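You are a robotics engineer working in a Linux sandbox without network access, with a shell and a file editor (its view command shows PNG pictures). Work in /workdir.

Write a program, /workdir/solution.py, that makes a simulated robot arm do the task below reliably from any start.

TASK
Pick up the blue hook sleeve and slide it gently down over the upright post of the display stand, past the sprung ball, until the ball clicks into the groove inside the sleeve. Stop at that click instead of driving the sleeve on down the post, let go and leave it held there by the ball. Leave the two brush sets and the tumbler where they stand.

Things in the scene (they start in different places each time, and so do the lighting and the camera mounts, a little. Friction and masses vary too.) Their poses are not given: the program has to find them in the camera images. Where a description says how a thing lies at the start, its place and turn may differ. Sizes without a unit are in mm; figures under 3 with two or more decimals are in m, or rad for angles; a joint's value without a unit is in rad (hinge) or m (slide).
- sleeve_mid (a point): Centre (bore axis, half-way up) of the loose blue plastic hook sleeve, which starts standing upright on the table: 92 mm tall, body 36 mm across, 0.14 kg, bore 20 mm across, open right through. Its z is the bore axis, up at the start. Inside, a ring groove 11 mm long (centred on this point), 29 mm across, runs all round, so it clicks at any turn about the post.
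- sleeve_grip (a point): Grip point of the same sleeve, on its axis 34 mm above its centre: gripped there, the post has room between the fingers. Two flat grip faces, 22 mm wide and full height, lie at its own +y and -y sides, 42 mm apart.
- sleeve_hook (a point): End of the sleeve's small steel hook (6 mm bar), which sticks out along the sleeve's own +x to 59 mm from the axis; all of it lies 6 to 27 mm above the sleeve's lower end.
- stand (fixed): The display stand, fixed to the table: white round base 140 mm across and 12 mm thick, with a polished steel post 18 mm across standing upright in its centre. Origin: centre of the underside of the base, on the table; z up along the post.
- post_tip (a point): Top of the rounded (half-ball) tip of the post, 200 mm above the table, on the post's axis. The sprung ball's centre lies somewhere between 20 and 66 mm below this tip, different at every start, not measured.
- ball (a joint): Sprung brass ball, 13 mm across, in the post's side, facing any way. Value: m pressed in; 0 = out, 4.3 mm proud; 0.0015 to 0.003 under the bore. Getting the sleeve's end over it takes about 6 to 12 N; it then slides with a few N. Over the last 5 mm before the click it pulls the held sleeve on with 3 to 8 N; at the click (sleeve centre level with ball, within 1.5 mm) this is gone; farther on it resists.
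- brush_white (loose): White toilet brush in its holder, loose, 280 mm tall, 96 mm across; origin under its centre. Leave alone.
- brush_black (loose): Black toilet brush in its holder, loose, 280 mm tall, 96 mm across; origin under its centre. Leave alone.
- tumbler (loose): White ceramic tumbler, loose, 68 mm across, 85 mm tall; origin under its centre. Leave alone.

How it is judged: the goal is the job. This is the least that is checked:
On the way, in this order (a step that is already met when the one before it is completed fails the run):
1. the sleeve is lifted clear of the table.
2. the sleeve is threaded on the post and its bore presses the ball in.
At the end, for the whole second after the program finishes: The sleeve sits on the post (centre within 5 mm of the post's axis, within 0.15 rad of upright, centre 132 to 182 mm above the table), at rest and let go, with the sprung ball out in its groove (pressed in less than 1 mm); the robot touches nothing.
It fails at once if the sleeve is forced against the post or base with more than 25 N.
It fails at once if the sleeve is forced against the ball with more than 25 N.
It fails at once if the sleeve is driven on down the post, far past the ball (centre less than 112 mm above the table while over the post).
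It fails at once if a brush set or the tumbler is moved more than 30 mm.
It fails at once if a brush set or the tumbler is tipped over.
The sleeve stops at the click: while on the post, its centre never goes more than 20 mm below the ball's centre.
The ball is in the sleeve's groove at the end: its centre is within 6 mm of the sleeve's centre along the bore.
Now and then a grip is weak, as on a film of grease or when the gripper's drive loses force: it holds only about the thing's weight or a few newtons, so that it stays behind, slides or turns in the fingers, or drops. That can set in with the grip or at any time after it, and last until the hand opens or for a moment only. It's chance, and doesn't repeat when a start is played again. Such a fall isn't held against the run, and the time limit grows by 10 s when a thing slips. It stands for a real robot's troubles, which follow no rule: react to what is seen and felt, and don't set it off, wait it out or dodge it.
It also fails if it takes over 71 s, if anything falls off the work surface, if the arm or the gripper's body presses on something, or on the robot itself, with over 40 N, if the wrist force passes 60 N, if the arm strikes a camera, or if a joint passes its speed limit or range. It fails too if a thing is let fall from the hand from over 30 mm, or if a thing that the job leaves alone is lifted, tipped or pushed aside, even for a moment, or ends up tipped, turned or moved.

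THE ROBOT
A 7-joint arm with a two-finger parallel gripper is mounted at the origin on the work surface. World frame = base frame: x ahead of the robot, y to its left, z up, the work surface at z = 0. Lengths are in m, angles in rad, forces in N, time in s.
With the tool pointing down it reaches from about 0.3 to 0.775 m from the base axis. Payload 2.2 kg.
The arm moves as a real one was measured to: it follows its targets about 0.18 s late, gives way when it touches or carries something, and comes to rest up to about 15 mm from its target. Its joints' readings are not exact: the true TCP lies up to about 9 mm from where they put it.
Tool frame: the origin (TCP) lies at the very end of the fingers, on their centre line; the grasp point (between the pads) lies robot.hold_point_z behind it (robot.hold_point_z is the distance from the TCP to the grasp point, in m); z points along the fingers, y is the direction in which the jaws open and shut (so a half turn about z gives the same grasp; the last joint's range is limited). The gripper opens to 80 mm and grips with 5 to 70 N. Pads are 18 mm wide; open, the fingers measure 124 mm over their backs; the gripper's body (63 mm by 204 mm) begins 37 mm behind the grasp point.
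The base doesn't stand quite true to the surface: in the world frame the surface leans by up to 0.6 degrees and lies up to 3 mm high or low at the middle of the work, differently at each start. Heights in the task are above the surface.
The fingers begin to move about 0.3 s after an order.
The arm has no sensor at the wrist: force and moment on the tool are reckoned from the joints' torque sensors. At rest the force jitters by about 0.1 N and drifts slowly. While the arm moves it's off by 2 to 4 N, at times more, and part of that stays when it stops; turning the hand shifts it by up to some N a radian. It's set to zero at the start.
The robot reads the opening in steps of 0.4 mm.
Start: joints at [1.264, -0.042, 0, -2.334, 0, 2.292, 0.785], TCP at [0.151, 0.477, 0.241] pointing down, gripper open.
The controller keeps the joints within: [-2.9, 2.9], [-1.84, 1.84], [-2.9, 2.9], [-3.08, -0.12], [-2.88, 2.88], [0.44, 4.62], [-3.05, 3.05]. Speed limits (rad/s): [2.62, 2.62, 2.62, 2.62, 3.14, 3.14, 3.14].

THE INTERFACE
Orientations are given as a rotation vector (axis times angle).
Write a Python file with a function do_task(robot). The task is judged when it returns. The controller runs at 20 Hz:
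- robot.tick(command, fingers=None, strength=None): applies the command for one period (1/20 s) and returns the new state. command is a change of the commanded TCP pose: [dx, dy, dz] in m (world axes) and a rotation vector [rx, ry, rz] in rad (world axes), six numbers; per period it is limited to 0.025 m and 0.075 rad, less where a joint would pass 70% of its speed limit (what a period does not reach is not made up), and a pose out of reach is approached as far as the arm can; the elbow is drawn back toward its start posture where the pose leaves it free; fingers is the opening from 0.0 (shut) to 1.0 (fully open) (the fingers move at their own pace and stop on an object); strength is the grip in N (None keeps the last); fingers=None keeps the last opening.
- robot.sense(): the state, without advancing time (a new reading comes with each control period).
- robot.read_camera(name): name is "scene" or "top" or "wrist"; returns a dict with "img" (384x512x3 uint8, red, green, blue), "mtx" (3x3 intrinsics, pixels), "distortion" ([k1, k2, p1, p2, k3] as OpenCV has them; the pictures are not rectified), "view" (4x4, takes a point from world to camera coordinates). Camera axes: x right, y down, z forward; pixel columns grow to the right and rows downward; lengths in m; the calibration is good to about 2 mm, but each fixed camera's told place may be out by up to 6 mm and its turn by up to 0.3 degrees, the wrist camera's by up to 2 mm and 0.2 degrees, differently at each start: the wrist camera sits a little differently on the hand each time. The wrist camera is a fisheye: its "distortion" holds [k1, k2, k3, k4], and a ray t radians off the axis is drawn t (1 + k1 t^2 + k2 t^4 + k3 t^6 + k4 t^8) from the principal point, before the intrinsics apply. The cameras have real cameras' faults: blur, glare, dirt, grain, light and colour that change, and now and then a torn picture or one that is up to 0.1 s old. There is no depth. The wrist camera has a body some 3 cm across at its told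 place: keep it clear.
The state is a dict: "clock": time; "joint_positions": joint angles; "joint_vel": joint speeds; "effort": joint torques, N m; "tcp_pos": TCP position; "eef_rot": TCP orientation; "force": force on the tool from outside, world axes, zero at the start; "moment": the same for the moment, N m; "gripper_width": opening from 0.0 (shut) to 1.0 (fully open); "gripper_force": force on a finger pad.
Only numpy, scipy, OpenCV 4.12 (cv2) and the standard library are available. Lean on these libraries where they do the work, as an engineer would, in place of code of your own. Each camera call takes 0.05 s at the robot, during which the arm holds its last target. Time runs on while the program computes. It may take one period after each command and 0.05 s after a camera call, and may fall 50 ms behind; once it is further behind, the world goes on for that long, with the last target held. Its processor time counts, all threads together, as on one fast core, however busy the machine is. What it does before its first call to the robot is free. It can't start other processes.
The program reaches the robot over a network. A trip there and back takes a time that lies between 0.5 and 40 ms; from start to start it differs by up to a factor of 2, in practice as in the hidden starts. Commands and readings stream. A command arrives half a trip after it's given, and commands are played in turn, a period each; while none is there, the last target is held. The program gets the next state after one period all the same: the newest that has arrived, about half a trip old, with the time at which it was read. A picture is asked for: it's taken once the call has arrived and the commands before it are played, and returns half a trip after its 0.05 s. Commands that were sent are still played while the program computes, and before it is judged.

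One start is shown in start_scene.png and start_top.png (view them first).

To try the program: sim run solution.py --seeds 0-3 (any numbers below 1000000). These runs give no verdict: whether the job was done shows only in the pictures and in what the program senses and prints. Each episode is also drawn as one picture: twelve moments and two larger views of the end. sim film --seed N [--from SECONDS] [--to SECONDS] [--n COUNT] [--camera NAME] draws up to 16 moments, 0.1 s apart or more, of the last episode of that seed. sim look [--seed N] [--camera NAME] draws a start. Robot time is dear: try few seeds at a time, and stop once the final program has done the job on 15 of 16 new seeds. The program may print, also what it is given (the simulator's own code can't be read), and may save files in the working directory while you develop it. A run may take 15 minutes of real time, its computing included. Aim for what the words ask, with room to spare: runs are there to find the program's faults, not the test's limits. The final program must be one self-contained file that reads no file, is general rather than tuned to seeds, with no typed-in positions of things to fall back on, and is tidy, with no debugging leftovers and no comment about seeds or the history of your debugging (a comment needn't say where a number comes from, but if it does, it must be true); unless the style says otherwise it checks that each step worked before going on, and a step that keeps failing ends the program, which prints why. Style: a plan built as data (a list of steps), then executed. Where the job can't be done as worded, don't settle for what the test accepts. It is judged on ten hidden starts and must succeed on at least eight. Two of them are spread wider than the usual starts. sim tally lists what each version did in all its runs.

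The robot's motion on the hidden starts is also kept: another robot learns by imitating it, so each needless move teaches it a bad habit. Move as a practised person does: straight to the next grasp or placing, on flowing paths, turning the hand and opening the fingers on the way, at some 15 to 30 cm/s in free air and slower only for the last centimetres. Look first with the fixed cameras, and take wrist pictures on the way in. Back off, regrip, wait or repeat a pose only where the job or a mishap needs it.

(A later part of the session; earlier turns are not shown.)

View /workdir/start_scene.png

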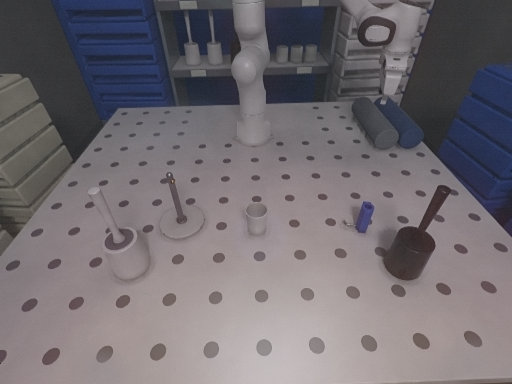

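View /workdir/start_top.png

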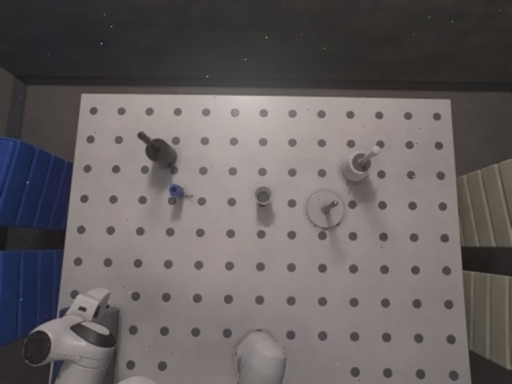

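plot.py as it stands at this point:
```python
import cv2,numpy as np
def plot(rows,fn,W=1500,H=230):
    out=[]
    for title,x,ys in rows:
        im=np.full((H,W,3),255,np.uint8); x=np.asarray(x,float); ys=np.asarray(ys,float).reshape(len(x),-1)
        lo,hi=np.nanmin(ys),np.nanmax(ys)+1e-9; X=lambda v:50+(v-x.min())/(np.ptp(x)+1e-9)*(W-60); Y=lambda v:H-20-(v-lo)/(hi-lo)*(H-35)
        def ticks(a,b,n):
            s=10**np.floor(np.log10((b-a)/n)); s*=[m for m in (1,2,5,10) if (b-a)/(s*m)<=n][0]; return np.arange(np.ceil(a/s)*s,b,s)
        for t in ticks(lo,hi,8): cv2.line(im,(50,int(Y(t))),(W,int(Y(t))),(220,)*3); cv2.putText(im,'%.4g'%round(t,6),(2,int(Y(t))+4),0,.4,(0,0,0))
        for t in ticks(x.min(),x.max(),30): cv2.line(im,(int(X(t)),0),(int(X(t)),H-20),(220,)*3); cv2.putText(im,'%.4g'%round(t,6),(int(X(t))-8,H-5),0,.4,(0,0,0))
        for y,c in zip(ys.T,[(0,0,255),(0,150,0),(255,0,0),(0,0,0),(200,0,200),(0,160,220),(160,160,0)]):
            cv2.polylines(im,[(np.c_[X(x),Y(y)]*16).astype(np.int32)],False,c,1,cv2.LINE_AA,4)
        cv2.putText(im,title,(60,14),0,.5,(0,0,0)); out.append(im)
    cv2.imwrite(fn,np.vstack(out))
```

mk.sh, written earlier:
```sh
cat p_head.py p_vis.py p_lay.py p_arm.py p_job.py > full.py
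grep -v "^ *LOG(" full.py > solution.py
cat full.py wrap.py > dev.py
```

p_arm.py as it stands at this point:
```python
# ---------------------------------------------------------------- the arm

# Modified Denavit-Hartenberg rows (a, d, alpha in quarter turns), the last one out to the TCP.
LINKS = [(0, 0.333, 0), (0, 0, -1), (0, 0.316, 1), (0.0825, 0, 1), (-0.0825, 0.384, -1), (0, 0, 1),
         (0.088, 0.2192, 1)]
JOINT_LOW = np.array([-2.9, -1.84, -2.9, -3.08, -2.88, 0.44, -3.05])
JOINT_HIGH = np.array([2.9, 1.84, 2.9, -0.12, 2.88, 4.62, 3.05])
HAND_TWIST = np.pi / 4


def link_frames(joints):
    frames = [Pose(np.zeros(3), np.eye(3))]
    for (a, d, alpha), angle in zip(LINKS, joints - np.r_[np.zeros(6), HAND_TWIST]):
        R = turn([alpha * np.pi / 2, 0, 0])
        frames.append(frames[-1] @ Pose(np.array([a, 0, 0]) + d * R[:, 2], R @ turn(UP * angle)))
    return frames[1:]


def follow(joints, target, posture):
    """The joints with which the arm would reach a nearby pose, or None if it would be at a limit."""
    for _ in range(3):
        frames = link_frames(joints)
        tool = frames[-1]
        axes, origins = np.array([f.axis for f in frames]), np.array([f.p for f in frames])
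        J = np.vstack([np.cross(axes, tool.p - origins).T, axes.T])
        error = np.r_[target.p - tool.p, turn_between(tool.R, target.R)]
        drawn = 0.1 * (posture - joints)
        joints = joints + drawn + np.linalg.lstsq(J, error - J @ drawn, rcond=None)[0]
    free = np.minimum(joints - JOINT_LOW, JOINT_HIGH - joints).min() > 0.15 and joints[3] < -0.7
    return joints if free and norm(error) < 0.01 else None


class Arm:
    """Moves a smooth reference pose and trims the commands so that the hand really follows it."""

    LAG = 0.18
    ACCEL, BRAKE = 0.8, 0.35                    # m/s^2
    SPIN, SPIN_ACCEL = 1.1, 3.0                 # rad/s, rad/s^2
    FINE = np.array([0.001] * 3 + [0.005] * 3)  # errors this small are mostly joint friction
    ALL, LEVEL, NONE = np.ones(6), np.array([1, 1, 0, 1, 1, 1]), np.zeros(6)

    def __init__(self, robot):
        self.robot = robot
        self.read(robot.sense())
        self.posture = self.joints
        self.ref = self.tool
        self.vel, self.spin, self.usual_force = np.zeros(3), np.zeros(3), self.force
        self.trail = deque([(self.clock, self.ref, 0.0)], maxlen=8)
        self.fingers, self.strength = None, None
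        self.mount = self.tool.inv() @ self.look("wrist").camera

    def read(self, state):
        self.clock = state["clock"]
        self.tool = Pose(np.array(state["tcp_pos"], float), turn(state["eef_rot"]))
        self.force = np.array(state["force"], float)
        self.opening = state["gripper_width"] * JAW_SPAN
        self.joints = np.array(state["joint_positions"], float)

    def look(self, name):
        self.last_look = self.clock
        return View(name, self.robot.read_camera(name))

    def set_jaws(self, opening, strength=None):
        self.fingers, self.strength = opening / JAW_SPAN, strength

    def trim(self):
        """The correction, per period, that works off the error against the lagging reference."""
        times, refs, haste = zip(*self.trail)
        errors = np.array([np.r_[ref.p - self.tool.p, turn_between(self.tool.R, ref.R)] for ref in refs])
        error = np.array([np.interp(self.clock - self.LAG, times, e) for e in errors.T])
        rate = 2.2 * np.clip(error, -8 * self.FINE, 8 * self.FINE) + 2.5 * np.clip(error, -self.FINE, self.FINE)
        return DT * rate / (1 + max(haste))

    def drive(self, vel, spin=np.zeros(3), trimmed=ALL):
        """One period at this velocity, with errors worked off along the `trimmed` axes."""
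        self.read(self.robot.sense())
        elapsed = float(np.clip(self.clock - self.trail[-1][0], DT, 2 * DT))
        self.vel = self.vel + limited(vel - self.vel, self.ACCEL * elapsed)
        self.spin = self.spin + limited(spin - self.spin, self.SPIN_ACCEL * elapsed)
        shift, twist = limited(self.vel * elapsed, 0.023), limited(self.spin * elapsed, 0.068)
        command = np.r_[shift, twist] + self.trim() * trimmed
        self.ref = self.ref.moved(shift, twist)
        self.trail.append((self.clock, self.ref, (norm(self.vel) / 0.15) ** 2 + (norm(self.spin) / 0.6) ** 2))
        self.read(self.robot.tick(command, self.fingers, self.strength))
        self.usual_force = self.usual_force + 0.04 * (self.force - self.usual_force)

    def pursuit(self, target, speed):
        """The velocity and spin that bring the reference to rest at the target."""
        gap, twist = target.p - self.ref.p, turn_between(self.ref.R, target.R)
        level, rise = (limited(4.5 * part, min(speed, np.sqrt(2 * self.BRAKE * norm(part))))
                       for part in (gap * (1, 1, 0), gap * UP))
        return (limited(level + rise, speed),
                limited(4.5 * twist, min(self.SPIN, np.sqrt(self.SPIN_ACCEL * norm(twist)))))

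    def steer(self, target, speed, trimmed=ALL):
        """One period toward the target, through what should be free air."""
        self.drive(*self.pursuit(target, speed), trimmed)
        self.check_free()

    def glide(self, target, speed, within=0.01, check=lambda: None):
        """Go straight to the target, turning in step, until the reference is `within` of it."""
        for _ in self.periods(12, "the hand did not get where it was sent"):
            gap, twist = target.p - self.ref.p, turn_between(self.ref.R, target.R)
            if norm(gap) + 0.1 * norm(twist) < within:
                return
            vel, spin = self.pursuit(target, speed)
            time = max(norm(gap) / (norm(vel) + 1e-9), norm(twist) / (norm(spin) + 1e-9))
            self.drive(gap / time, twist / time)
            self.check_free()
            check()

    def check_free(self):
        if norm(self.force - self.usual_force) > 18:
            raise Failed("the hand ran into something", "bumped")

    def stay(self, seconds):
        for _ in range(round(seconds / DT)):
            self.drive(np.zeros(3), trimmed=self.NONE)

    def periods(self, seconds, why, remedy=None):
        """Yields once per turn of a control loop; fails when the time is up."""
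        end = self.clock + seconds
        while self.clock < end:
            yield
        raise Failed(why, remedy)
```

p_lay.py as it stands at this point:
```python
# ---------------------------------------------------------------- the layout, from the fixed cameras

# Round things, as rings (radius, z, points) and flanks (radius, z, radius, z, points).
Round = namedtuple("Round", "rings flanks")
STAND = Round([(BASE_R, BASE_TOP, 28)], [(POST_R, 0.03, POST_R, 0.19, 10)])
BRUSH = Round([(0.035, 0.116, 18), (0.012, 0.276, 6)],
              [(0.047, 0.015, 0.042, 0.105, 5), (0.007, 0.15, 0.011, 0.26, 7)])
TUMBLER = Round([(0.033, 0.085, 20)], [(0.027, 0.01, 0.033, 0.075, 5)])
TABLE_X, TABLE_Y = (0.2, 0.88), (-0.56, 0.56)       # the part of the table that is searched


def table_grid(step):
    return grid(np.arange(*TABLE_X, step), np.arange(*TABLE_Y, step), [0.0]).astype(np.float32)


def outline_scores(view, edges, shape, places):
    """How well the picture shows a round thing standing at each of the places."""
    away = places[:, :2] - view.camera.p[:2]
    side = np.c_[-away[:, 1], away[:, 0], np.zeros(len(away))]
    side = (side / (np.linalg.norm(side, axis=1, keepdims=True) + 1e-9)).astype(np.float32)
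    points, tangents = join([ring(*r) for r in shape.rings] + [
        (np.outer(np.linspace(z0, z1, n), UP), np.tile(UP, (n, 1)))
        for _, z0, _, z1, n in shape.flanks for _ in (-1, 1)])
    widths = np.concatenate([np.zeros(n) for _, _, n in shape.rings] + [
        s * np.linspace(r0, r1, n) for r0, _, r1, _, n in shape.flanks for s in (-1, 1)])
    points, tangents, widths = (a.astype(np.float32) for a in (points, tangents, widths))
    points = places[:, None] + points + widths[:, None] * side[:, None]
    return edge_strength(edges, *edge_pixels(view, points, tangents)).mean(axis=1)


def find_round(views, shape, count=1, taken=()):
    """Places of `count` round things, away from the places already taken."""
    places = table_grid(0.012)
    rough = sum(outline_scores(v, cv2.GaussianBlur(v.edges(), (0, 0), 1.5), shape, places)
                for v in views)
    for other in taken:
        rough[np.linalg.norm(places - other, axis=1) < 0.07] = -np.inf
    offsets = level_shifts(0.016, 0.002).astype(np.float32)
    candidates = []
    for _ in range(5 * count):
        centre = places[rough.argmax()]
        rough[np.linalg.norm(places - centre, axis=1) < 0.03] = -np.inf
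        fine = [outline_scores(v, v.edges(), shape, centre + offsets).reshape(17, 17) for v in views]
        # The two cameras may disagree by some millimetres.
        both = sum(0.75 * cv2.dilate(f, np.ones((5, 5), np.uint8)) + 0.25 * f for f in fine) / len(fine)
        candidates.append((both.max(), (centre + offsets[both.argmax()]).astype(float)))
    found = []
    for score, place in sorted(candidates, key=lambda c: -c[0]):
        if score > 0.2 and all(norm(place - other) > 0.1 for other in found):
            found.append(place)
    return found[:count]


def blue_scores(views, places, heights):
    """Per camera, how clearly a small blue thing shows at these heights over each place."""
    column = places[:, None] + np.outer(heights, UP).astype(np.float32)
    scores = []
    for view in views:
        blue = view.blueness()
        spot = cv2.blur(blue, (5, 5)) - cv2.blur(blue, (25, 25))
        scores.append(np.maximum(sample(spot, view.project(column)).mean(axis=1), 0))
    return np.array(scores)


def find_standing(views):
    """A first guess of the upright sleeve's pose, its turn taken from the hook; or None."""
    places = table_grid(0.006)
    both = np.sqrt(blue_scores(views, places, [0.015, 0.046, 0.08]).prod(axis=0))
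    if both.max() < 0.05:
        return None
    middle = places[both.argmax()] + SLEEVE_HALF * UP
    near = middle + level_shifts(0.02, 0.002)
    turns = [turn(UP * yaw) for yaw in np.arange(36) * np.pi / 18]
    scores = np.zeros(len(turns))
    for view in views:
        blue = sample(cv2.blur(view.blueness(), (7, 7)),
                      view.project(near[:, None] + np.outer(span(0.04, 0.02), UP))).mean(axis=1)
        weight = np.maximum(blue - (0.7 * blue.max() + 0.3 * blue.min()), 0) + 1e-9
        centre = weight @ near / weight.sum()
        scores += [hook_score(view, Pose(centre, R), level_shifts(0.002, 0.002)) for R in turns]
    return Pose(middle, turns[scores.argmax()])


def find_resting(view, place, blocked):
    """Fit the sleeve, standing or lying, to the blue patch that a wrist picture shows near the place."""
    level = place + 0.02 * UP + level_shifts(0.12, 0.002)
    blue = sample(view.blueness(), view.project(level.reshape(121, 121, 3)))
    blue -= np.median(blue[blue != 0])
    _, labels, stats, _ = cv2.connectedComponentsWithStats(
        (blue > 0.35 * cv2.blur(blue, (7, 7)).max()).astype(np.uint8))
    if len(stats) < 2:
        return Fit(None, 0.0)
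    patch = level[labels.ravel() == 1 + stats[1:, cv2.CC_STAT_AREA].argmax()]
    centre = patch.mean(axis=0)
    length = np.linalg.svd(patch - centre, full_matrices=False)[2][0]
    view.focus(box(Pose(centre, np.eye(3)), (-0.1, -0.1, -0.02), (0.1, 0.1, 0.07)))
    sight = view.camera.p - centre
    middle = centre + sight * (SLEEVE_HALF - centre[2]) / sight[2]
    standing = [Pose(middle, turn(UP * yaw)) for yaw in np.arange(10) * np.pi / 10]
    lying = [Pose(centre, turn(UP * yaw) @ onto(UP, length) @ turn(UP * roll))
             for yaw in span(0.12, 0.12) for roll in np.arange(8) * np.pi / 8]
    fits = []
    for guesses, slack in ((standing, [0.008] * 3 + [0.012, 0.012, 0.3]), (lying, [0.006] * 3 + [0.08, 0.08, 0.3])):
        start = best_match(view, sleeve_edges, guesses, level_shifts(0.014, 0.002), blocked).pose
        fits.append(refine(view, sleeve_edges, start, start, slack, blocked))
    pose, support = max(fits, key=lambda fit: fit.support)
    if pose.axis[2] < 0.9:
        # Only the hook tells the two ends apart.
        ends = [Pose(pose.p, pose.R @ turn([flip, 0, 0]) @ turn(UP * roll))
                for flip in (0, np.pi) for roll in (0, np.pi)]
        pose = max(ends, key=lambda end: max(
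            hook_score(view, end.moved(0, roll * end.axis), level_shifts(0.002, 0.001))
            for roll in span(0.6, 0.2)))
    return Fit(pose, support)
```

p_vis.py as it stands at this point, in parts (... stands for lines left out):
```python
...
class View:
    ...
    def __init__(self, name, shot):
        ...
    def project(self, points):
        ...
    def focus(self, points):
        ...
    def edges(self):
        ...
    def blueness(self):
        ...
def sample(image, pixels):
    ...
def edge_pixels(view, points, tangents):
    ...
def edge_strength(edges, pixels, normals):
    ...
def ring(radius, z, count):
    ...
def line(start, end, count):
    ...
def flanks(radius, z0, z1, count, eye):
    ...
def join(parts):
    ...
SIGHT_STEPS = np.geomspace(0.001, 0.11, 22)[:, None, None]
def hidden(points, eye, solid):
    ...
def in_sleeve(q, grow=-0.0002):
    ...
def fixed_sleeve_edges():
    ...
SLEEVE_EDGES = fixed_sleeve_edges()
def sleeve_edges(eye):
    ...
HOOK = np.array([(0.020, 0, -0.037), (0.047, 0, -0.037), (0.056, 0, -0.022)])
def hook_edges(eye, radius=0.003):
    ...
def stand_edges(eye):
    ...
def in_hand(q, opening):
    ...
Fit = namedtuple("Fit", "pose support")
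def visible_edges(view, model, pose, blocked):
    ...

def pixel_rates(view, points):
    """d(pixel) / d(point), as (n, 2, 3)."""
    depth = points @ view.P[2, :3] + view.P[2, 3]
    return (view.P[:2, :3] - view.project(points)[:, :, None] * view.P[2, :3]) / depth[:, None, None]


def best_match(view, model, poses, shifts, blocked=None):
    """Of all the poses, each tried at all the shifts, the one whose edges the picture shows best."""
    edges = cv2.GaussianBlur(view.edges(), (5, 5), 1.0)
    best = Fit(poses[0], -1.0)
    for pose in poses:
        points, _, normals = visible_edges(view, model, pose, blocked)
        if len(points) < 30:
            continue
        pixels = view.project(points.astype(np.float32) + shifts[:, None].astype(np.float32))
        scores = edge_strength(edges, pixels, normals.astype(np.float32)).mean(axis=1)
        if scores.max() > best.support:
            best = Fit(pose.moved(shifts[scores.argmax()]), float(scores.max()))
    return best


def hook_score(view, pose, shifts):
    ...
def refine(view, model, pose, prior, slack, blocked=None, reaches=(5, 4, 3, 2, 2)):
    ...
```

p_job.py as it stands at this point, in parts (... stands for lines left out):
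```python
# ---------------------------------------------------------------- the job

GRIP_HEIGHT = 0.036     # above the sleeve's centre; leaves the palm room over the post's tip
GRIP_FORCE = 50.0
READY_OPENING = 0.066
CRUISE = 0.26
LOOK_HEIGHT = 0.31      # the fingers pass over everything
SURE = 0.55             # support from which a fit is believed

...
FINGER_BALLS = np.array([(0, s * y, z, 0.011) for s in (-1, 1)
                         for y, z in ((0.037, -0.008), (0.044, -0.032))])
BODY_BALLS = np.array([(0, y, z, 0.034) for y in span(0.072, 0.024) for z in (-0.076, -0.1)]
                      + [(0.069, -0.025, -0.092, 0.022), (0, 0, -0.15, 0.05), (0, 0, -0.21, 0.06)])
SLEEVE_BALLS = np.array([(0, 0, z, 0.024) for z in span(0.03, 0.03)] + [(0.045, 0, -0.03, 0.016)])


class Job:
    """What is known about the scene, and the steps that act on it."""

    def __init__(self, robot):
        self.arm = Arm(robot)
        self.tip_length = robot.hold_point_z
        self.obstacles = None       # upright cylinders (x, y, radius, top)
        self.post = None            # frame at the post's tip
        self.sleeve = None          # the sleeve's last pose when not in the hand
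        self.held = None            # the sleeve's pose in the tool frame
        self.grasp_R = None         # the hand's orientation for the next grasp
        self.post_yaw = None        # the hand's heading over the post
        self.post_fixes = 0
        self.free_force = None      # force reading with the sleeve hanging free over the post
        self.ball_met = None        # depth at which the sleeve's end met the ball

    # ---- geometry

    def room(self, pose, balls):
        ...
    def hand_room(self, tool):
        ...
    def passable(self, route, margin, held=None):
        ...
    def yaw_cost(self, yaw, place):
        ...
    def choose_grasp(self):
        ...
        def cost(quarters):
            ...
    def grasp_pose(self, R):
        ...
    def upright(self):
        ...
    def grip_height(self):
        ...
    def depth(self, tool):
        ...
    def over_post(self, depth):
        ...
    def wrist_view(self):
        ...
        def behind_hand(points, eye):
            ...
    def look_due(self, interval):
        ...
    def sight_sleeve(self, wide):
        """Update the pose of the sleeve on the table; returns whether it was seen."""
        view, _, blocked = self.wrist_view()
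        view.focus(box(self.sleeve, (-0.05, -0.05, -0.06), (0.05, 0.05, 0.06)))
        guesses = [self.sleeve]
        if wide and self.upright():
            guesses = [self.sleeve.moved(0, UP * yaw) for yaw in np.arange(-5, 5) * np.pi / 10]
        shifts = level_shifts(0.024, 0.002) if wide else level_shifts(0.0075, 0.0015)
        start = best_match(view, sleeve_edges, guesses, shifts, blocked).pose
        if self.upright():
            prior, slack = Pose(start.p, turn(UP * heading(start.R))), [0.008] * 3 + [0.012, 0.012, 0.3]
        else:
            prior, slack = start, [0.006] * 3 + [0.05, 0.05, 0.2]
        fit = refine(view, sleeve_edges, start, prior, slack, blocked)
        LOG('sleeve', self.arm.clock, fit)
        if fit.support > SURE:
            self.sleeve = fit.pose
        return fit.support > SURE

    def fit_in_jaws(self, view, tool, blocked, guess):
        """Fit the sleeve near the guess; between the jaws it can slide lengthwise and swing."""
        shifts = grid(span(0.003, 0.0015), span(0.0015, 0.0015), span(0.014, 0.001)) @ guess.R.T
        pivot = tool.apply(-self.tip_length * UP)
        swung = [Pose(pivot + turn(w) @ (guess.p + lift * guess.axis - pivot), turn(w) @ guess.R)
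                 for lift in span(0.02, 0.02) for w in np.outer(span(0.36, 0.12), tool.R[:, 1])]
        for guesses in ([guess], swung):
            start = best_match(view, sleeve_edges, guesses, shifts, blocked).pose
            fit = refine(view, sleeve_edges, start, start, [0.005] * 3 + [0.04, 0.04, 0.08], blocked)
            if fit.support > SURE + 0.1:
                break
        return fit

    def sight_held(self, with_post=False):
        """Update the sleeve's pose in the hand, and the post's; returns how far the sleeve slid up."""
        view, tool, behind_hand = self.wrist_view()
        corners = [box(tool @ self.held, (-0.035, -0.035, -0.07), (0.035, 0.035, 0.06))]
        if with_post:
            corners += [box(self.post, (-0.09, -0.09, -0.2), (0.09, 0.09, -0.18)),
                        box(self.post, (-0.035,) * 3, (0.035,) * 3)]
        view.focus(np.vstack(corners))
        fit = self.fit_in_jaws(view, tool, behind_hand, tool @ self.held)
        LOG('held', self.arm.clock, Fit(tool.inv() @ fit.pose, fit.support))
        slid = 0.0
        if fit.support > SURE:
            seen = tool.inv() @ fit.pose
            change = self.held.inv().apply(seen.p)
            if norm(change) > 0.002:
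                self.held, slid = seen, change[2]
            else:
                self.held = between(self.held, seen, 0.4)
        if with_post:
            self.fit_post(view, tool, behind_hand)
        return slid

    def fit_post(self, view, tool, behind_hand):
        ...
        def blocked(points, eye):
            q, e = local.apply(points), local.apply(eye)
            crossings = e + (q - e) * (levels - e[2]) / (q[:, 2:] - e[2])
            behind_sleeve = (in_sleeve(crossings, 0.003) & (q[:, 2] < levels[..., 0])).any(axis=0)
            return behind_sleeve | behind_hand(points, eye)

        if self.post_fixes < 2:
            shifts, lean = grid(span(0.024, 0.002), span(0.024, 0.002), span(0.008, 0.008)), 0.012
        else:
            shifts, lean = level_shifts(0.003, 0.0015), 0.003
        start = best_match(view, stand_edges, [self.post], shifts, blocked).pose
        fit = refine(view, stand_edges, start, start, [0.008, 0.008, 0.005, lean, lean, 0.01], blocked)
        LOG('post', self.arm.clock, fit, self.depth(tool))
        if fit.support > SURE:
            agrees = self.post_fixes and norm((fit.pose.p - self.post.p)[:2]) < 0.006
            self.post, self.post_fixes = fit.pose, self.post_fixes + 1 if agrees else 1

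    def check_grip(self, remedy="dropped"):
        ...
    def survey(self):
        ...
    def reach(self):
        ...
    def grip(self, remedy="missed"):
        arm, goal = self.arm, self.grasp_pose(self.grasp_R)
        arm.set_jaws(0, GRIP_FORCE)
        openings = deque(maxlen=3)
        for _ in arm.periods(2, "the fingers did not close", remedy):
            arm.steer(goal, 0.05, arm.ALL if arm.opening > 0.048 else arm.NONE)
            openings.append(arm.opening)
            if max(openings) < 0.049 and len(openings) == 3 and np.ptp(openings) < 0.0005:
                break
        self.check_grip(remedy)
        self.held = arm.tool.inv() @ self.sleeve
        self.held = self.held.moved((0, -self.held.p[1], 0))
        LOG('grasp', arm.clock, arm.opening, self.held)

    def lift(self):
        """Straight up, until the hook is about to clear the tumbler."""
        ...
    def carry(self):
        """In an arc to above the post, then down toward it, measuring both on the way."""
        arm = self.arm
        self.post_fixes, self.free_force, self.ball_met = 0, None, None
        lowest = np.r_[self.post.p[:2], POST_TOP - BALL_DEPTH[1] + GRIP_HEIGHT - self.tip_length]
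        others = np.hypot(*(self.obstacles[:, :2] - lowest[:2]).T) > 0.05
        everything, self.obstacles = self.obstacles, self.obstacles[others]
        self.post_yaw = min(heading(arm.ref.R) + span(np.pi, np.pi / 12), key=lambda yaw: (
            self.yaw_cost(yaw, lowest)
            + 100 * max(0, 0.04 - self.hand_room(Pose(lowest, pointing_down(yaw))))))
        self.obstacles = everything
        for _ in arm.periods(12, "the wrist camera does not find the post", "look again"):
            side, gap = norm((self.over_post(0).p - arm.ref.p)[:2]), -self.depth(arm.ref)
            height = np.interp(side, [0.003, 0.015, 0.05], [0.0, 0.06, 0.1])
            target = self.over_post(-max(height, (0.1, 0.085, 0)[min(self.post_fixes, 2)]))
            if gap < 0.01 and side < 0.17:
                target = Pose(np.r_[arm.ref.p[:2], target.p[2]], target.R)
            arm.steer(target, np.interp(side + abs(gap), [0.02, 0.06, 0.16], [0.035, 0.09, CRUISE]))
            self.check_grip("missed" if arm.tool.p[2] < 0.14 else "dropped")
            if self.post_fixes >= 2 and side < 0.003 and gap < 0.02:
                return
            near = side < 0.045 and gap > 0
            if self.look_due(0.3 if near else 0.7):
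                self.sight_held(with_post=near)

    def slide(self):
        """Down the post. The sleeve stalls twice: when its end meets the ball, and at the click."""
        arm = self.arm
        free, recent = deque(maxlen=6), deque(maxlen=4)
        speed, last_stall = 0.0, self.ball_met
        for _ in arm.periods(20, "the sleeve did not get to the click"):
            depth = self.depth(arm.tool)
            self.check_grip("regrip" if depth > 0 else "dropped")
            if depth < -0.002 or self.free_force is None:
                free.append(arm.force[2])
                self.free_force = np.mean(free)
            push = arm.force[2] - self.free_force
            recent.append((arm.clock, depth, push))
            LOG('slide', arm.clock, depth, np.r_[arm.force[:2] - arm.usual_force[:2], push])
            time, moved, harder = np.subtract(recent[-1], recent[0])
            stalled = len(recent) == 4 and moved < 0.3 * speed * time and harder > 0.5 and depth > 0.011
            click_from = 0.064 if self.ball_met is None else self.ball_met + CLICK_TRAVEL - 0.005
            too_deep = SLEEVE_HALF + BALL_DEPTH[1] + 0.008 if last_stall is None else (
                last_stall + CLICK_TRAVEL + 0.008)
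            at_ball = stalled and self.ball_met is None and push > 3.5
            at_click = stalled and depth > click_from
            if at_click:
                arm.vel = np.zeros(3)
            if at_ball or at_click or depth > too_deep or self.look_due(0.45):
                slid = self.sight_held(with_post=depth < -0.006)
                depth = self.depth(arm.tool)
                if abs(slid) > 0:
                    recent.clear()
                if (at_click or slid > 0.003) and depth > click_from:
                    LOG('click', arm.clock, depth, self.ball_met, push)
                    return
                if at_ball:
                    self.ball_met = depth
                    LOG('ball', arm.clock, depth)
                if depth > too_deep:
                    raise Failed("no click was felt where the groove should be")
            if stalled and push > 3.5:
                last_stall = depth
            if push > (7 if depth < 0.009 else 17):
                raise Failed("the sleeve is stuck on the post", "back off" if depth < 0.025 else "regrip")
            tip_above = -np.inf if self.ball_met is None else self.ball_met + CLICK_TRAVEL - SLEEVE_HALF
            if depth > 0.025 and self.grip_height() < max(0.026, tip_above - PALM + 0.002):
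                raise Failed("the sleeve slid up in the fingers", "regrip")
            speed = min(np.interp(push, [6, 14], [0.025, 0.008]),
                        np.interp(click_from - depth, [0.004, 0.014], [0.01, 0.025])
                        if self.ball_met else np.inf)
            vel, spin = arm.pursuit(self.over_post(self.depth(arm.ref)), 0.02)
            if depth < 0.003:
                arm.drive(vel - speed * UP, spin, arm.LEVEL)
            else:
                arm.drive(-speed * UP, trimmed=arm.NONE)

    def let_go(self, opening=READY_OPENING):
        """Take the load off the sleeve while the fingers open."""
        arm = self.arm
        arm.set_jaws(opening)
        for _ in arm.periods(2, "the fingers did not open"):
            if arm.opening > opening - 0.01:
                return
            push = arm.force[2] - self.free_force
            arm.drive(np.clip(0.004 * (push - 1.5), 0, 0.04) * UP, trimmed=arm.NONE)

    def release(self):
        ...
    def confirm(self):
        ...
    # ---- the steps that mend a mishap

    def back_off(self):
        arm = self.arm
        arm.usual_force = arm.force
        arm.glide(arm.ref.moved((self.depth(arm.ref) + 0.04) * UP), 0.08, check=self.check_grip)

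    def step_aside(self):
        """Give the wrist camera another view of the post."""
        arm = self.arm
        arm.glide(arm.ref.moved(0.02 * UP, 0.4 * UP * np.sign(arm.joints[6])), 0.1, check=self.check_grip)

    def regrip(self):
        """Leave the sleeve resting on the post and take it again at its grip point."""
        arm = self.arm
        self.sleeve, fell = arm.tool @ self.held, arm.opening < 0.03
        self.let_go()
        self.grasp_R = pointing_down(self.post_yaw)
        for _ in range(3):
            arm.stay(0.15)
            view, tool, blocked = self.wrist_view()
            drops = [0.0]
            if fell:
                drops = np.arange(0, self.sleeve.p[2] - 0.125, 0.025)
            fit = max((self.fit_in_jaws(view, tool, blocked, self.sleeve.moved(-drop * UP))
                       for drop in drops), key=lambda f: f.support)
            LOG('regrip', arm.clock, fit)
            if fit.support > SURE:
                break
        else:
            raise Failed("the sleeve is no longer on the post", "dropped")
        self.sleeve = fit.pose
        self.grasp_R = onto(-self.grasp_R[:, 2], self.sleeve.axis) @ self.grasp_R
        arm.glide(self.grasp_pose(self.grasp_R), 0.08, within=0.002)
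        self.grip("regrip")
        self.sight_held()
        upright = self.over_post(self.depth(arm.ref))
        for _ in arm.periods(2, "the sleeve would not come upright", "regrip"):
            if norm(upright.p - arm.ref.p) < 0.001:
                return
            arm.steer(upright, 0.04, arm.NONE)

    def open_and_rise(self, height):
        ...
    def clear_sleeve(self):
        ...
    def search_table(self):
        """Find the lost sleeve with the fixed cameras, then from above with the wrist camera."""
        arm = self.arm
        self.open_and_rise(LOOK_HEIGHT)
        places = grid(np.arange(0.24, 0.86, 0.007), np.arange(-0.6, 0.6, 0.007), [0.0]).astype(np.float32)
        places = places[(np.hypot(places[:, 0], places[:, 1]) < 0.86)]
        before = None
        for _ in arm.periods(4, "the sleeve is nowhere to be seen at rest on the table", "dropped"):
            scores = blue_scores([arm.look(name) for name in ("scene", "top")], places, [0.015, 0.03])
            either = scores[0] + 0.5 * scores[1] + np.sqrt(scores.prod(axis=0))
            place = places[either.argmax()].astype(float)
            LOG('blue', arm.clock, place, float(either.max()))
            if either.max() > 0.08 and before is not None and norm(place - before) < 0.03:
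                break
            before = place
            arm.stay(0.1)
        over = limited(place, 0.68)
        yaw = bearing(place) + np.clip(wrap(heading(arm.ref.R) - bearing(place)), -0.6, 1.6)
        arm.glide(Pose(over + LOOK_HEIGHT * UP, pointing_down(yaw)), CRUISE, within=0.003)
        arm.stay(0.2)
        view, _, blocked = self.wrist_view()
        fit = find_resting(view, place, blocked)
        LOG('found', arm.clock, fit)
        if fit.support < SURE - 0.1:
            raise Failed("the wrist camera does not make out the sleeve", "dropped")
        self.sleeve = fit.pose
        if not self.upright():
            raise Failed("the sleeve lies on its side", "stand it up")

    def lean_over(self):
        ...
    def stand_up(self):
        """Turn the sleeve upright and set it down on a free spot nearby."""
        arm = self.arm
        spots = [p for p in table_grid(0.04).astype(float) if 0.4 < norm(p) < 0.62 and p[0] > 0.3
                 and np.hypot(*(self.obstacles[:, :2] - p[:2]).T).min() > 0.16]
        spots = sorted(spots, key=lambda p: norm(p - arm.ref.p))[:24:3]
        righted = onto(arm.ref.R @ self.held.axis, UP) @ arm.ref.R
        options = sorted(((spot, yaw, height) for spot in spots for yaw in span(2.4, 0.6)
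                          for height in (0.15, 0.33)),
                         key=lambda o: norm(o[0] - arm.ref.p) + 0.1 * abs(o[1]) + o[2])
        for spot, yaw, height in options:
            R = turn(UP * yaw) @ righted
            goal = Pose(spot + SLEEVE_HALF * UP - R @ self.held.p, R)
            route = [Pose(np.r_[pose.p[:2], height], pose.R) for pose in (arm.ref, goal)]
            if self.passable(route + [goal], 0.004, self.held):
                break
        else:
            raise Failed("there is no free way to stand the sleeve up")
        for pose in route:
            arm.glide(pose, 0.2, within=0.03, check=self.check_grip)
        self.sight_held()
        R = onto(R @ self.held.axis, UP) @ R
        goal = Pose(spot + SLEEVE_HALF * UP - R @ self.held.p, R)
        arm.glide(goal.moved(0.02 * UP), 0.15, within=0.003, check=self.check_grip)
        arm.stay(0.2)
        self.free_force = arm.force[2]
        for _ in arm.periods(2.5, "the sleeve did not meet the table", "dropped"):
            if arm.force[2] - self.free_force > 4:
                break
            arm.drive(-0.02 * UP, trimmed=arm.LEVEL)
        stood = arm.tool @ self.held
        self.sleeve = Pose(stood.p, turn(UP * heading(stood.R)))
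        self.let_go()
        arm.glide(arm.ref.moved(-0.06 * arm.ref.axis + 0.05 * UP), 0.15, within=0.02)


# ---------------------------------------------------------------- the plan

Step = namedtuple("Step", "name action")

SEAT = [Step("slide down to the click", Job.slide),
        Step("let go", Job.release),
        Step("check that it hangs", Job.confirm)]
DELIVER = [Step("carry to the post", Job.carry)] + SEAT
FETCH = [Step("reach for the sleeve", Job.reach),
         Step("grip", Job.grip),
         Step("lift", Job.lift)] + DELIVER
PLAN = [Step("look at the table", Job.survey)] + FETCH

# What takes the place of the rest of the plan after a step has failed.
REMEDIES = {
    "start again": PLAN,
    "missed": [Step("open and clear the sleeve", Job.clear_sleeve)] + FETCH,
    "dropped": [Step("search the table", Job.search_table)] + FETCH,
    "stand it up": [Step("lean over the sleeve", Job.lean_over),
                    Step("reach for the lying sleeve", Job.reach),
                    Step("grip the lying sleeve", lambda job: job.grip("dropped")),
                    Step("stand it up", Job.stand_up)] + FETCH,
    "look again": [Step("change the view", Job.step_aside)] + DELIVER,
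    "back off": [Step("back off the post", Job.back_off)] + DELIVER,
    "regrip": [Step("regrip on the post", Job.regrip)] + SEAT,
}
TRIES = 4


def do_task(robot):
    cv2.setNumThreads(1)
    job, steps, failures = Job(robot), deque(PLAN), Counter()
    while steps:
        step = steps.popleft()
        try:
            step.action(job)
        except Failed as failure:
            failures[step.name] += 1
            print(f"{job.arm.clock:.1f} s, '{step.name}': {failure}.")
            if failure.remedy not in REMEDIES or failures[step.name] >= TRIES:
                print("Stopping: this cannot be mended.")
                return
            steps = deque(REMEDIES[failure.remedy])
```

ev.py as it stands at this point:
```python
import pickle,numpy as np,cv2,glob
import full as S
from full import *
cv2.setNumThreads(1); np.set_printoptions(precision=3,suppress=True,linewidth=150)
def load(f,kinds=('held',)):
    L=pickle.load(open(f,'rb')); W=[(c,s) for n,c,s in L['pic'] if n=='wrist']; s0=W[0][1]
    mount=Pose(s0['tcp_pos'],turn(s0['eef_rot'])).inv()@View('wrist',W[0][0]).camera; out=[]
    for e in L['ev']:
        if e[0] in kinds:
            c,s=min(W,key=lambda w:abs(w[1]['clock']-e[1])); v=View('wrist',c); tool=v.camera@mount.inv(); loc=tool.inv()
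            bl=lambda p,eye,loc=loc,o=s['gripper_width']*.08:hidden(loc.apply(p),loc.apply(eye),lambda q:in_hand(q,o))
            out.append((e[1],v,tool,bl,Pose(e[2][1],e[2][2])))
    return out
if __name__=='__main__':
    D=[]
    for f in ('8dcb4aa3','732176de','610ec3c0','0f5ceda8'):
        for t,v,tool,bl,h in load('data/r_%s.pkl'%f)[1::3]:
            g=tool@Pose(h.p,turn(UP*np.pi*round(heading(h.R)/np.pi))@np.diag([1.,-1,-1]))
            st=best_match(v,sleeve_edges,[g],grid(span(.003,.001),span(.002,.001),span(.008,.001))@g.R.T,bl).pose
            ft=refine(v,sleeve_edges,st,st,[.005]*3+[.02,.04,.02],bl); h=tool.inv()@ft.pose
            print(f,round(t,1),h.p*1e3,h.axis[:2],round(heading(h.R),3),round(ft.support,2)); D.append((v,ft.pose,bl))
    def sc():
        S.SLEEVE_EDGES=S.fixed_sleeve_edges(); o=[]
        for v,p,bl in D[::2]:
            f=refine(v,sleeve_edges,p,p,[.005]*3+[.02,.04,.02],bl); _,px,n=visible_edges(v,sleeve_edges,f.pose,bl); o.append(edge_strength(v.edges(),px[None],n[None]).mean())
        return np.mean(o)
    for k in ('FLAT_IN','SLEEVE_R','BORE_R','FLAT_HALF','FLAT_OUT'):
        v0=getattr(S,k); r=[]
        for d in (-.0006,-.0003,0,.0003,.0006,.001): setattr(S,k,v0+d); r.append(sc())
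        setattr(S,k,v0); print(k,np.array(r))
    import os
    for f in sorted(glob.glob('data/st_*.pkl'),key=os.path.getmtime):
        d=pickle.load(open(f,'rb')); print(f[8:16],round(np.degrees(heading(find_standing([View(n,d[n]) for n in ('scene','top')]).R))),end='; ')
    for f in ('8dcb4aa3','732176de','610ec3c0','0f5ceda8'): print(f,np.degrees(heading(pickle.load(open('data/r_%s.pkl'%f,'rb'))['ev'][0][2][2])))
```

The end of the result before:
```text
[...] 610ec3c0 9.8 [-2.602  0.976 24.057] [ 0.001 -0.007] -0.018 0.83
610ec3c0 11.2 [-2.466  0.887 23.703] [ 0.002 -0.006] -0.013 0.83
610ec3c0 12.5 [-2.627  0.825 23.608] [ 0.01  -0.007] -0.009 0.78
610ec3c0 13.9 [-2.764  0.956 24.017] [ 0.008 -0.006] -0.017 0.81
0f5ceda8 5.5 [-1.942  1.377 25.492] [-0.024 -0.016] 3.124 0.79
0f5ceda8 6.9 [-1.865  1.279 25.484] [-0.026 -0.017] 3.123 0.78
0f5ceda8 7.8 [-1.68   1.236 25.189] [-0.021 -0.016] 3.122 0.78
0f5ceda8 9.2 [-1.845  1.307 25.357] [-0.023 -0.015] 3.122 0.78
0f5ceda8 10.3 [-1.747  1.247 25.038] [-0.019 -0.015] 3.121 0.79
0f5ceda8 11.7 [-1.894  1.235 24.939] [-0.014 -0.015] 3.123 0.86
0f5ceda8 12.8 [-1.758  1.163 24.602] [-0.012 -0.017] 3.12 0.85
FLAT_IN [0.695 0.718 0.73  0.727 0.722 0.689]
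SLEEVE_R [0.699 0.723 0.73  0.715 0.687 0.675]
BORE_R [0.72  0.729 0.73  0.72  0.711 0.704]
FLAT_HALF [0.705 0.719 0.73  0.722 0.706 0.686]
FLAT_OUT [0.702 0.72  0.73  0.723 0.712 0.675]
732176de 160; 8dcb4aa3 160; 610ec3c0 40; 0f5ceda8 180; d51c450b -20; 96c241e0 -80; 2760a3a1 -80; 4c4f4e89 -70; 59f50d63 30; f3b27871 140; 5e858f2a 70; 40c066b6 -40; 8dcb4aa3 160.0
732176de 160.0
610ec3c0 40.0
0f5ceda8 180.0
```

```bash
cd /workdir; cat > sl.py <<'E'
import pickle,sys,numpy as np
from plot import plot
rows=[]
for f in sys.argv[1:]:
    L=pickle.load(open('data/r_%s.pkl'%f,'rb')); T=L['tick']; t=np.array([l[0]['clock'] for l in T]); z=np.array([l[0]['tcp_pos'][2] for l in T]); F=np.array([l[0]['force'][2] for l in T]); c=np.array([l[1][2] for l in T])
    sl=[e for e in L['ev'] if e[0]=='slide']; m=(t>sl[0][1])&(t<sl[-1][1]+.9)
    rows.append((f+' Fz(red) rate/5(green) cmd/5',t[m],np.c_[F-F[m][:8].mean(),np.clip(-np.gradient(z,t)*200,-2,12),np.clip(-c*4000,-2,8)][m]))
plot(rows,'pics/p.png',H=260)
E
python3 sl.py 732176de 610ec3c0 0f5ceda8
```

View /workdir/pics/p.png

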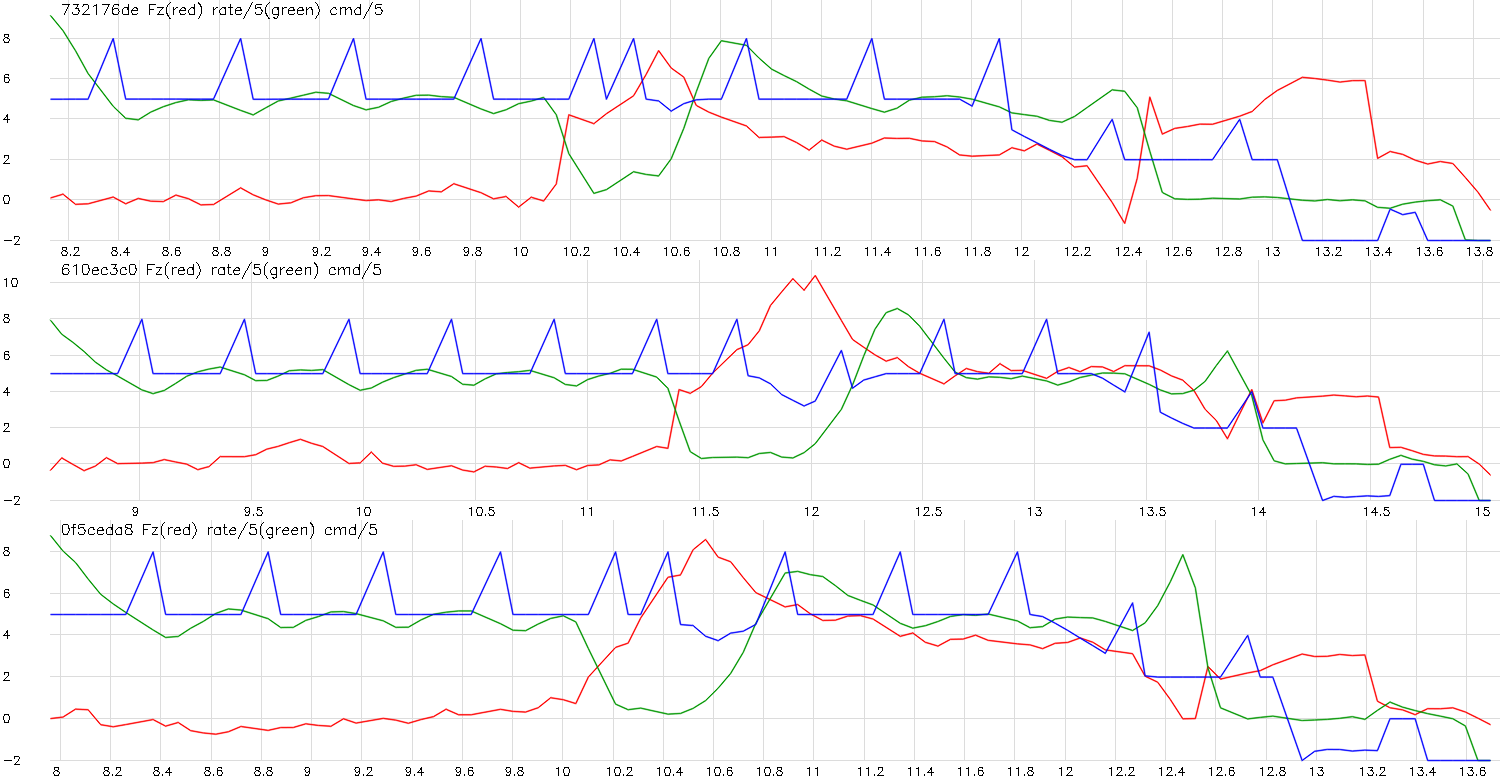

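```bash
cd /workdir; python3 - <<'E'
def sub(s,a,b):
    assert s.count(a)==1,(s.count(a),a); return s.replace(a,b)
def cut(s,a,b,new):
    i=s.index(a); j=s.index(b,i); return s[:i]+new+s[j:]
s=open('p_arm.py').read()
s=sub(s,"        self.fingers, self.strength = None, None\n","        self.trimmed = np.zeros(6)\n        self.fingers, self.strength = None, None\n")
s=sub(s,"        command = np.r_[shift, twist] + self.trim() * trimmed\n","""        total = np.clip(self.offset + self.trim() * trimmed, -25 * self.FINE, 25 * self.FINE)
        command, self.offset = np.r_[shift, twist] + total - self.offset, total
""")
s=s.replace("self.trimmed = np.zeros(6)","self.offset = np.zeros(6)               # of the commanded pose from the reference")
s=sub(s,"0.04 * (self.force","0.06 * (self.force"); s=sub(s,"> 18:","> 14:")
open('p_arm.py','w').write(s)

s=open('p_lay.py').read()
s=sub(s,"""        scores += [hook_score(view, Pose(centre, R), level_shifts(0.002, 0.002)) for R in turns]
""","""        poses = [Pose(centre, R) for R in turns]
        scores += [hook_score(view, pose, level_shifts(0.003, 0.003)) for pose in poses]
        if view is views[0]:
            scores += 2 * np.tile([best_match(view, sleeve_edges, [pose], level_shifts(0.004, 0.001),
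                                              blur=False).support for pose in poses[:18]], 2)
""").replace("its turn taken from the hook","turned as its hook and flats show")
open('p_lay.py','w').write(s)
s=open('p_vis.py').read()
s=sub(s,"shifts, blocked=None):\n    \"\"\"Of all","shifts, blocked=None, blur=True):\n    \"\"\"Of all")
s=sub(s,"cv2.GaussianBlur(view.edges(), (5, 5), 1.0)","cv2.GaussianBlur(view.edges(), (5, 5), 1.0) if blur else view.edges()")
open('p_vis.py','w').write(s)

s=open('p_job.py').read()
s=sub(s,"GRIP_HEIGHT = 0.036 ","GRIP_HEIGHT = 0.038 ")
s=sub(s,"met the ball\n\n","met the ball\n        self.slide_speed = 0.025\n        self.clicked = False\n\n")
s=sub(s,"""        if fit.support > SURE:
            self.sleeve = fit.pose
""","""        if fit.support > SURE:
            self.sleeve = fit.pose if wide or self.clicked else not_lower(fit.pose, self.sleeve)
""")
s=sub(s,"            self.post, self.post_fixes = fit.pose, self.post_fixes + 1 if agrees else 1\n","""            self.post = not_lower(fit.pose, self.post) if agrees else fit.pose
            self.post_fixes = self.post_fixes + 1 if agrees else 1
""")
s=sub(s,"class Job:",'''def not_lower(seen, before):
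    """An old picture from a sinking camera shows things too low, so accept little of a drop."""
    return seen.moved(max(0, before.p[2] - 0.001 - seen.p[2]) * UP)


class Job:''')
s=sub(s,"[0.005] * 3 + [0.04, 0.04, 0.08], blocked)","[0.005] * 3 + [0.02, 0.04, 0.03], blocked)")
s=sub(s,"""        self.held = arm.tool.inv() @ self.sleeve
        self.held = self.held.moved((0, -self.held.p[1], 0))
""","""        held = arm.tool.inv() @ self.sleeve
        square = min((sign * held.R[:, k] for sign in (1, -1) for k in (0, 1)), key=lambda v: -v[1])
        if square[1] > 0.95:        # the pads have centred the sleeve and turned it square
            held = Pose(held.p * (1, 0, 1), onto(square, (0, 1, 0)) @ held.R)
        self.held = held
""")
s=sub(s,"""self.check_grip("missed" if arm.tool.p[2] < 0.14 else "dropped")""","""self.check_grip("missed" if arm.tool.p[2] < 0.14 else "regrip" if side < 0.015 else "dropped")""")
s=cut(s,"    def slide(self):","    def let_go",'''    def slide(self):
        """Down the post. The sleeve stalls twice: when its end meets the ball, and at the click."""
        arm, feel = self.arm, Feel()
        free, speed = deque(maxlen=6), 0.0
        for _ in arm.periods(20, "the sleeve did not get to the click"):
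            self.check_grip("regrip")
            depth = self.depth(arm.tool)
            if depth < -0.002 or self.free_force is None:
                free.append(arm.force[2])
                self.free_force = np.mean(free)
            push = arm.force[2] - self.free_force
            feel.add(arm.clock, -arm.tool.p[2], push)
            LOG('slide', arm.clock, depth, np.r_[arm.force[:2] - arm.usual_force[:2], push])
            at_ball = self.ball_met is None and depth > 0.011 and (
                push > 5.5 or (push > 3.2 and feel.slower_than(0.5 * speed)))
            stalled = feel.slower_than(0.3 * speed)
            at_click = stalled and (self.to_click(depth) < 0.005 or (depth > 0.068 and feel.was_pulled()))
            if at_click:
                arm.vel = np.zeros(3)
            if at_ball or at_click or self.to_click(depth) < -0.008 or self.look_due(0.45):
                slid = self.sight_held(with_post=depth < -0.006)
                depth = self.depth(arm.tool)
                if (at_click and slid < 0.003) or (slid > 0.002 and self.to_click(depth) < 0.003):
                    LOG('click', arm.clock, depth, self.ball_met, push)
                    self.clicked = True
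                    return
                if at_ball:
                    self.ball_met = depth
                    LOG('ball', arm.clock, depth)
            self.check_slide(depth, push)
            speed = min(self.slide_speed, np.interp(push, [6, 14], [0.025, 0.008]),
                        np.interp(self.to_click(depth), [0.011, 0.02], [0.009, 0.025]))
            if depth < 0.003:
                vel, spin = arm.pursuit(self.over_post(self.depth(arm.ref)), 0.02)
                arm.drive(vel - speed * UP, spin, arm.LEVEL)
            else:
                arm.drive(-speed * UP, trimmed=arm.NONE)

    def to_click(self, depth):
        return np.inf if self.ball_met is None else self.ball_met + CLICK_TRAVEL - depth

    def check_slide(self, depth, push):
        if self.to_click(depth) < -0.008 or depth > SLEEVE_HALF + BALL_DEPTH[1] + 0.01:
            raise Failed("no click was felt where the groove should be")
        if push > (7 if depth < 0.009 else 17):
            raise Failed("the sleeve is stuck on the post", "back off" if depth < 0.025 else "regrip")
        # At the click the post's tip must still be short of the palm.
        ball = 0 if self.ball_met is None else self.ball_met + CLICK_TRAVEL - SLEEVE_HALF
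        if depth > 0.025 and self.grip_height() < max(0.026, min(ball, BALL_DEPTH[1]) - PALM + 0.001):
            raise Failed("the sleeve slid up in the fingers", "regrip")

''')
s=sub(s,"def not_lower(",'''class Feel:
    """The recent history of the hand's way down the post and of the force against it."""

    def __init__(self):
        self.history = deque(maxlen=60)

    def add(self, clock, way, push):
        self.history.append((clock, way, push))

    def slower_than(self, speed):
        if len(self.history) < 8:
            return False
        time, way, _ = np.subtract(self.history[-1], self.history[-4])
        return way < speed * time

    def was_pulled(self):
        """Whether the sliding force gave way over the last few millimetres."""
        _, way, push = np.array(self.history).T
        back = way[-1] - way
        sliding, last = push[(back > 0.006) & (back < 0.016)], push[(back > 0.0005) & (back < 0.005)]
        return len(sliding) > 3 and len(last) > 0 and np.median(sliding) > max(1.5, last.min() + 2)


def not_lower(''')
s=sub(s,"arm.ref.moved((self.depth(arm.ref) + 0.04) * UP)","arm.ref.moved((max(0, self.depth(arm.ref)) + 0.04) * UP)")
s=sub(s,"    def step_aside(self):",'''    def retreat(self):
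        arm = self.arm
        arm.vel, arm.spin, arm.usual_force = np.zeros(3), np.zeros(3), arm.force
        target = arm.tool.moved(0.03 * UP)
        for _ in range(15):
            arm.drive(*arm.pursuit(target, 0.1))
        if self.clicked:
            return "check"
        return "deliver" if arm.fingers == 0 else "dropped"

    def step_aside(self):''')
s=cut(s,"    def regrip(self):","        self.grip(\"regrip\")",'''    def fit_on_post(self, last, fell):
        """Find the sleeve resting on the post: where it was last, or anywhere below if it fell."""
        view, _, blocked = self.wrist_view()
        was = self.post.p[2] - last.apply(-SLEEVE_HALF * UP)[2]
        depths = np.arange(max(was, 0.018), 0.125, 0.014) if fell else [max(was, 0.012)]
        leans = [np.zeros(3)] + [lean * np.array([np.cos(a), np.sin(a), 0])
                                 for lean in (0.08, 0.17, 0.26) for a in np.arange(8) * np.pi / 4]
        guesses = []
        for depth in depths:
            for lean in (lean for lean in leans if norm(lean) * (depth - POST_R) < 0.003):
                for yaw in span(0.3 * fell, 0.3):
                    R = turn(lean) @ turn(UP * (heading(last.R) + yaw))
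                    guesses.append(Pose(self.post.p - depth * UP + SLEEVE_HALF * R[:, 2], R))
        shifts = grid(span(0.003, 0.0015), span(0.003, 0.0015), span(0.008, 0.002))
        start = best_match(view, sleeve_edges, guesses, shifts, blocked).pose
        return refine(view, sleeve_edges, start, start, [0.005] * 3 + [0.05, 0.05, 0.2], blocked,
                      reaches=(8, 6, 4, 3, 2, 2))

    def regrip(self):
        """Leave the sleeve resting on the post and take it again at its grip point."""
        arm = self.arm
        last, fell = arm.tool @ self.held, arm.opening < 0.03
        if self.free_force is None:
            self.free_force = arm.force[2]
        if fell:                    # it may be past the ball's edge already, so the click may come early
            self.slide_speed = 0.012
        self.let_go()
        for _ in range(2):
            arm.stay(0.15)
            fit = self.fit_on_post(last, fell)
            LOG('regrip', arm.clock, fit)
            if fit.support > SURE:
                break
        else:
            raise Failed("the sleeve is not on the post", "dropped")
        self.sleeve = fit.pose
        yaw = heading(self.sleeve.R)
        R = pointing_down(yaw + np.pi / 2 * round(wrap(self.post_yaw - yaw) / (np.pi / 2)))
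        self.grasp_R = onto(UP, self.sleeve.axis) @ R
        arm.glide(self.grasp_pose(self.grasp_R), 0.08, within=0.002)
''')
s=sub(s,'''            raise Failed("the sleeve lies on its side", "stand it up")''','''            return "stand it up"''')
s=sub(s,'''    "look again":''','''    "bumped": [Step("retreat", Job.retreat)],
    "deliver": DELIVER,
    "check": SEAT[-1:],
    "look again":''')
s=sub(s,"after a step has failed.","when a step fails, or returns one of these names.")
s=cut(s,"        try:\n","XXXX" if 0 else "            steps = deque(REMEDIES[failure","""        try:
            remedy = step.action(job)
        except Failed as failure:
            failures[step.name] += 1
            remedy = failure.remedy
            print(f"{job.arm.clock:.1f} s, '{step.name}': {failure}.")
            if remedy is None or failures[step.name] >= TRIES:
                print("Stopping: the job could not be finished.")
                return
        if remedy:
""").replace("REMEDIES[failure.remedy]","REMEDIES[remedy]")
open('p_job.py','w').write(s)
E
sh mk.sh; cat > t3.py <<'E'
from full import *
import pickle,glob,os,time
for f in sorted(glob.glob('data/st_*.pkl'),key=os.path.getmtime):
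    d=pickle.load(open(f,'rb')); t=time.time(); print(f[8:16],round(np.degrees(heading(find_standing([View(n,d[n]) for n in ('scene','top')]).R))),round(time.time()-t,2),end='; ')
for f in glob.glob('data/r_*.pkl'):
    L=pickle.load(open(f,'rb')); d={n:c for n,c,s in L['pic'][:3]}; tr=[e for e in L['ev'] if e[0]=='sleeve'][2][2][2]
    print(f,round(np.degrees(heading(tr))),round(np.degrees(heading(find_standing([View(n,d[n]) for n in ('scene','top')]).R))))
E
python3 t3.py; sim run dev.py --seeds 0,4-8 | grep -v drawn
```

```text
732176de 160 0.21; 8dcb4aa3 160 0.14; 610ec3c0 40 0.13; 0f5ceda8 180 0.13; d51c450b -20 0.12; 96c241e0 -40 0.13; 2760a3a1 -80 0.14; 4c4f4e89 -70 0.13; 59f50d63 30 0.13; f3b27871 140 0.12; 5e858f2a 70 0.13; 40c066b6 -50 0.14; data/r_610ec3c0.pkl 35 40
data/r_0f5ceda8.pkl 179 180
data/r_732176de.pkl -170 160
data/r_8dcb4aa3.pkl 163 160
seed 0: ran (17.15 s, 0.12 s of it while the program computed)
  peaks (forces smoothed over 0.04 s; joint_speed as a share of its limit): {'wrist_N': 4.76, 'joint_speed': 0.51}
  printed:
    Done: the sleeve hangs on the ball, its centre 64 mm below the post's tip.
    data/r_8dcb4aa3.pkl end 15.85
seed 4: ran (20.07 s, 0.16 s of it while the program computed)
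  peaks (forces smoothed over 0.04 s; joint_speed as a share of its limit): {'wrist_N': 11.7, 'joint_speed': 0.48}
  printed:
    Done: the sleeve hangs on the ball, its centre 54 mm below the post's tip.
    data/r_d51c450b.pkl end 18.7667
seed 5: ran (16.72 s, 0.22 s of it while the program computed)
  peaks (forces smoothed over 0.04 s; joint_speed as a share of its limit): {'wrist_N': 11.7, 'joint_speed': 0.51}
  printed:
    Done: the sleeve hangs on the ball, its centre 54 mm below the post's tip.
    data/r_96c241e0.pkl end 15.425
seed 6: ran (15.9 s, 0.12 s of it while the program computed)
  peaks (forces smoothed over 0.04 s; joint_speed as a share of its limit): {'wrist_N': 7.6, 'joint_speed': 0.41}
  printed:
    Done: the sleeve hangs on the ball, its centre 26 mm below the post's tip.
    data/r_2760a3a1.pkl end 14.6
seed 7: ran (16.82 s, 0.13 s of it while the program computed)
  peaks (forces smoothed over 0.04 s; joint_speed as a share of its limit): {'wrist_N': 8.8, 'joint_speed': 0.5}
  printed:
    Done: the sleeve hangs on the ball, its centre 52 mm below the post's tip.
    data/r_4c4f4e89.pkl end 15.525
seed 8: ran (18.93 s, 0.08 s of it while the program computed)
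  peaks (forces smoothed over 0.04 s; joint_speed as a share of its limit): {'wrist_N': 10.21, 'joint_speed': 0.27}
  printed:
    Done: the sleeve hangs on the ball, its centre 67 mm below the post's tip.
    data/r_59f50d63.pkl end 17.6333
6 run
```

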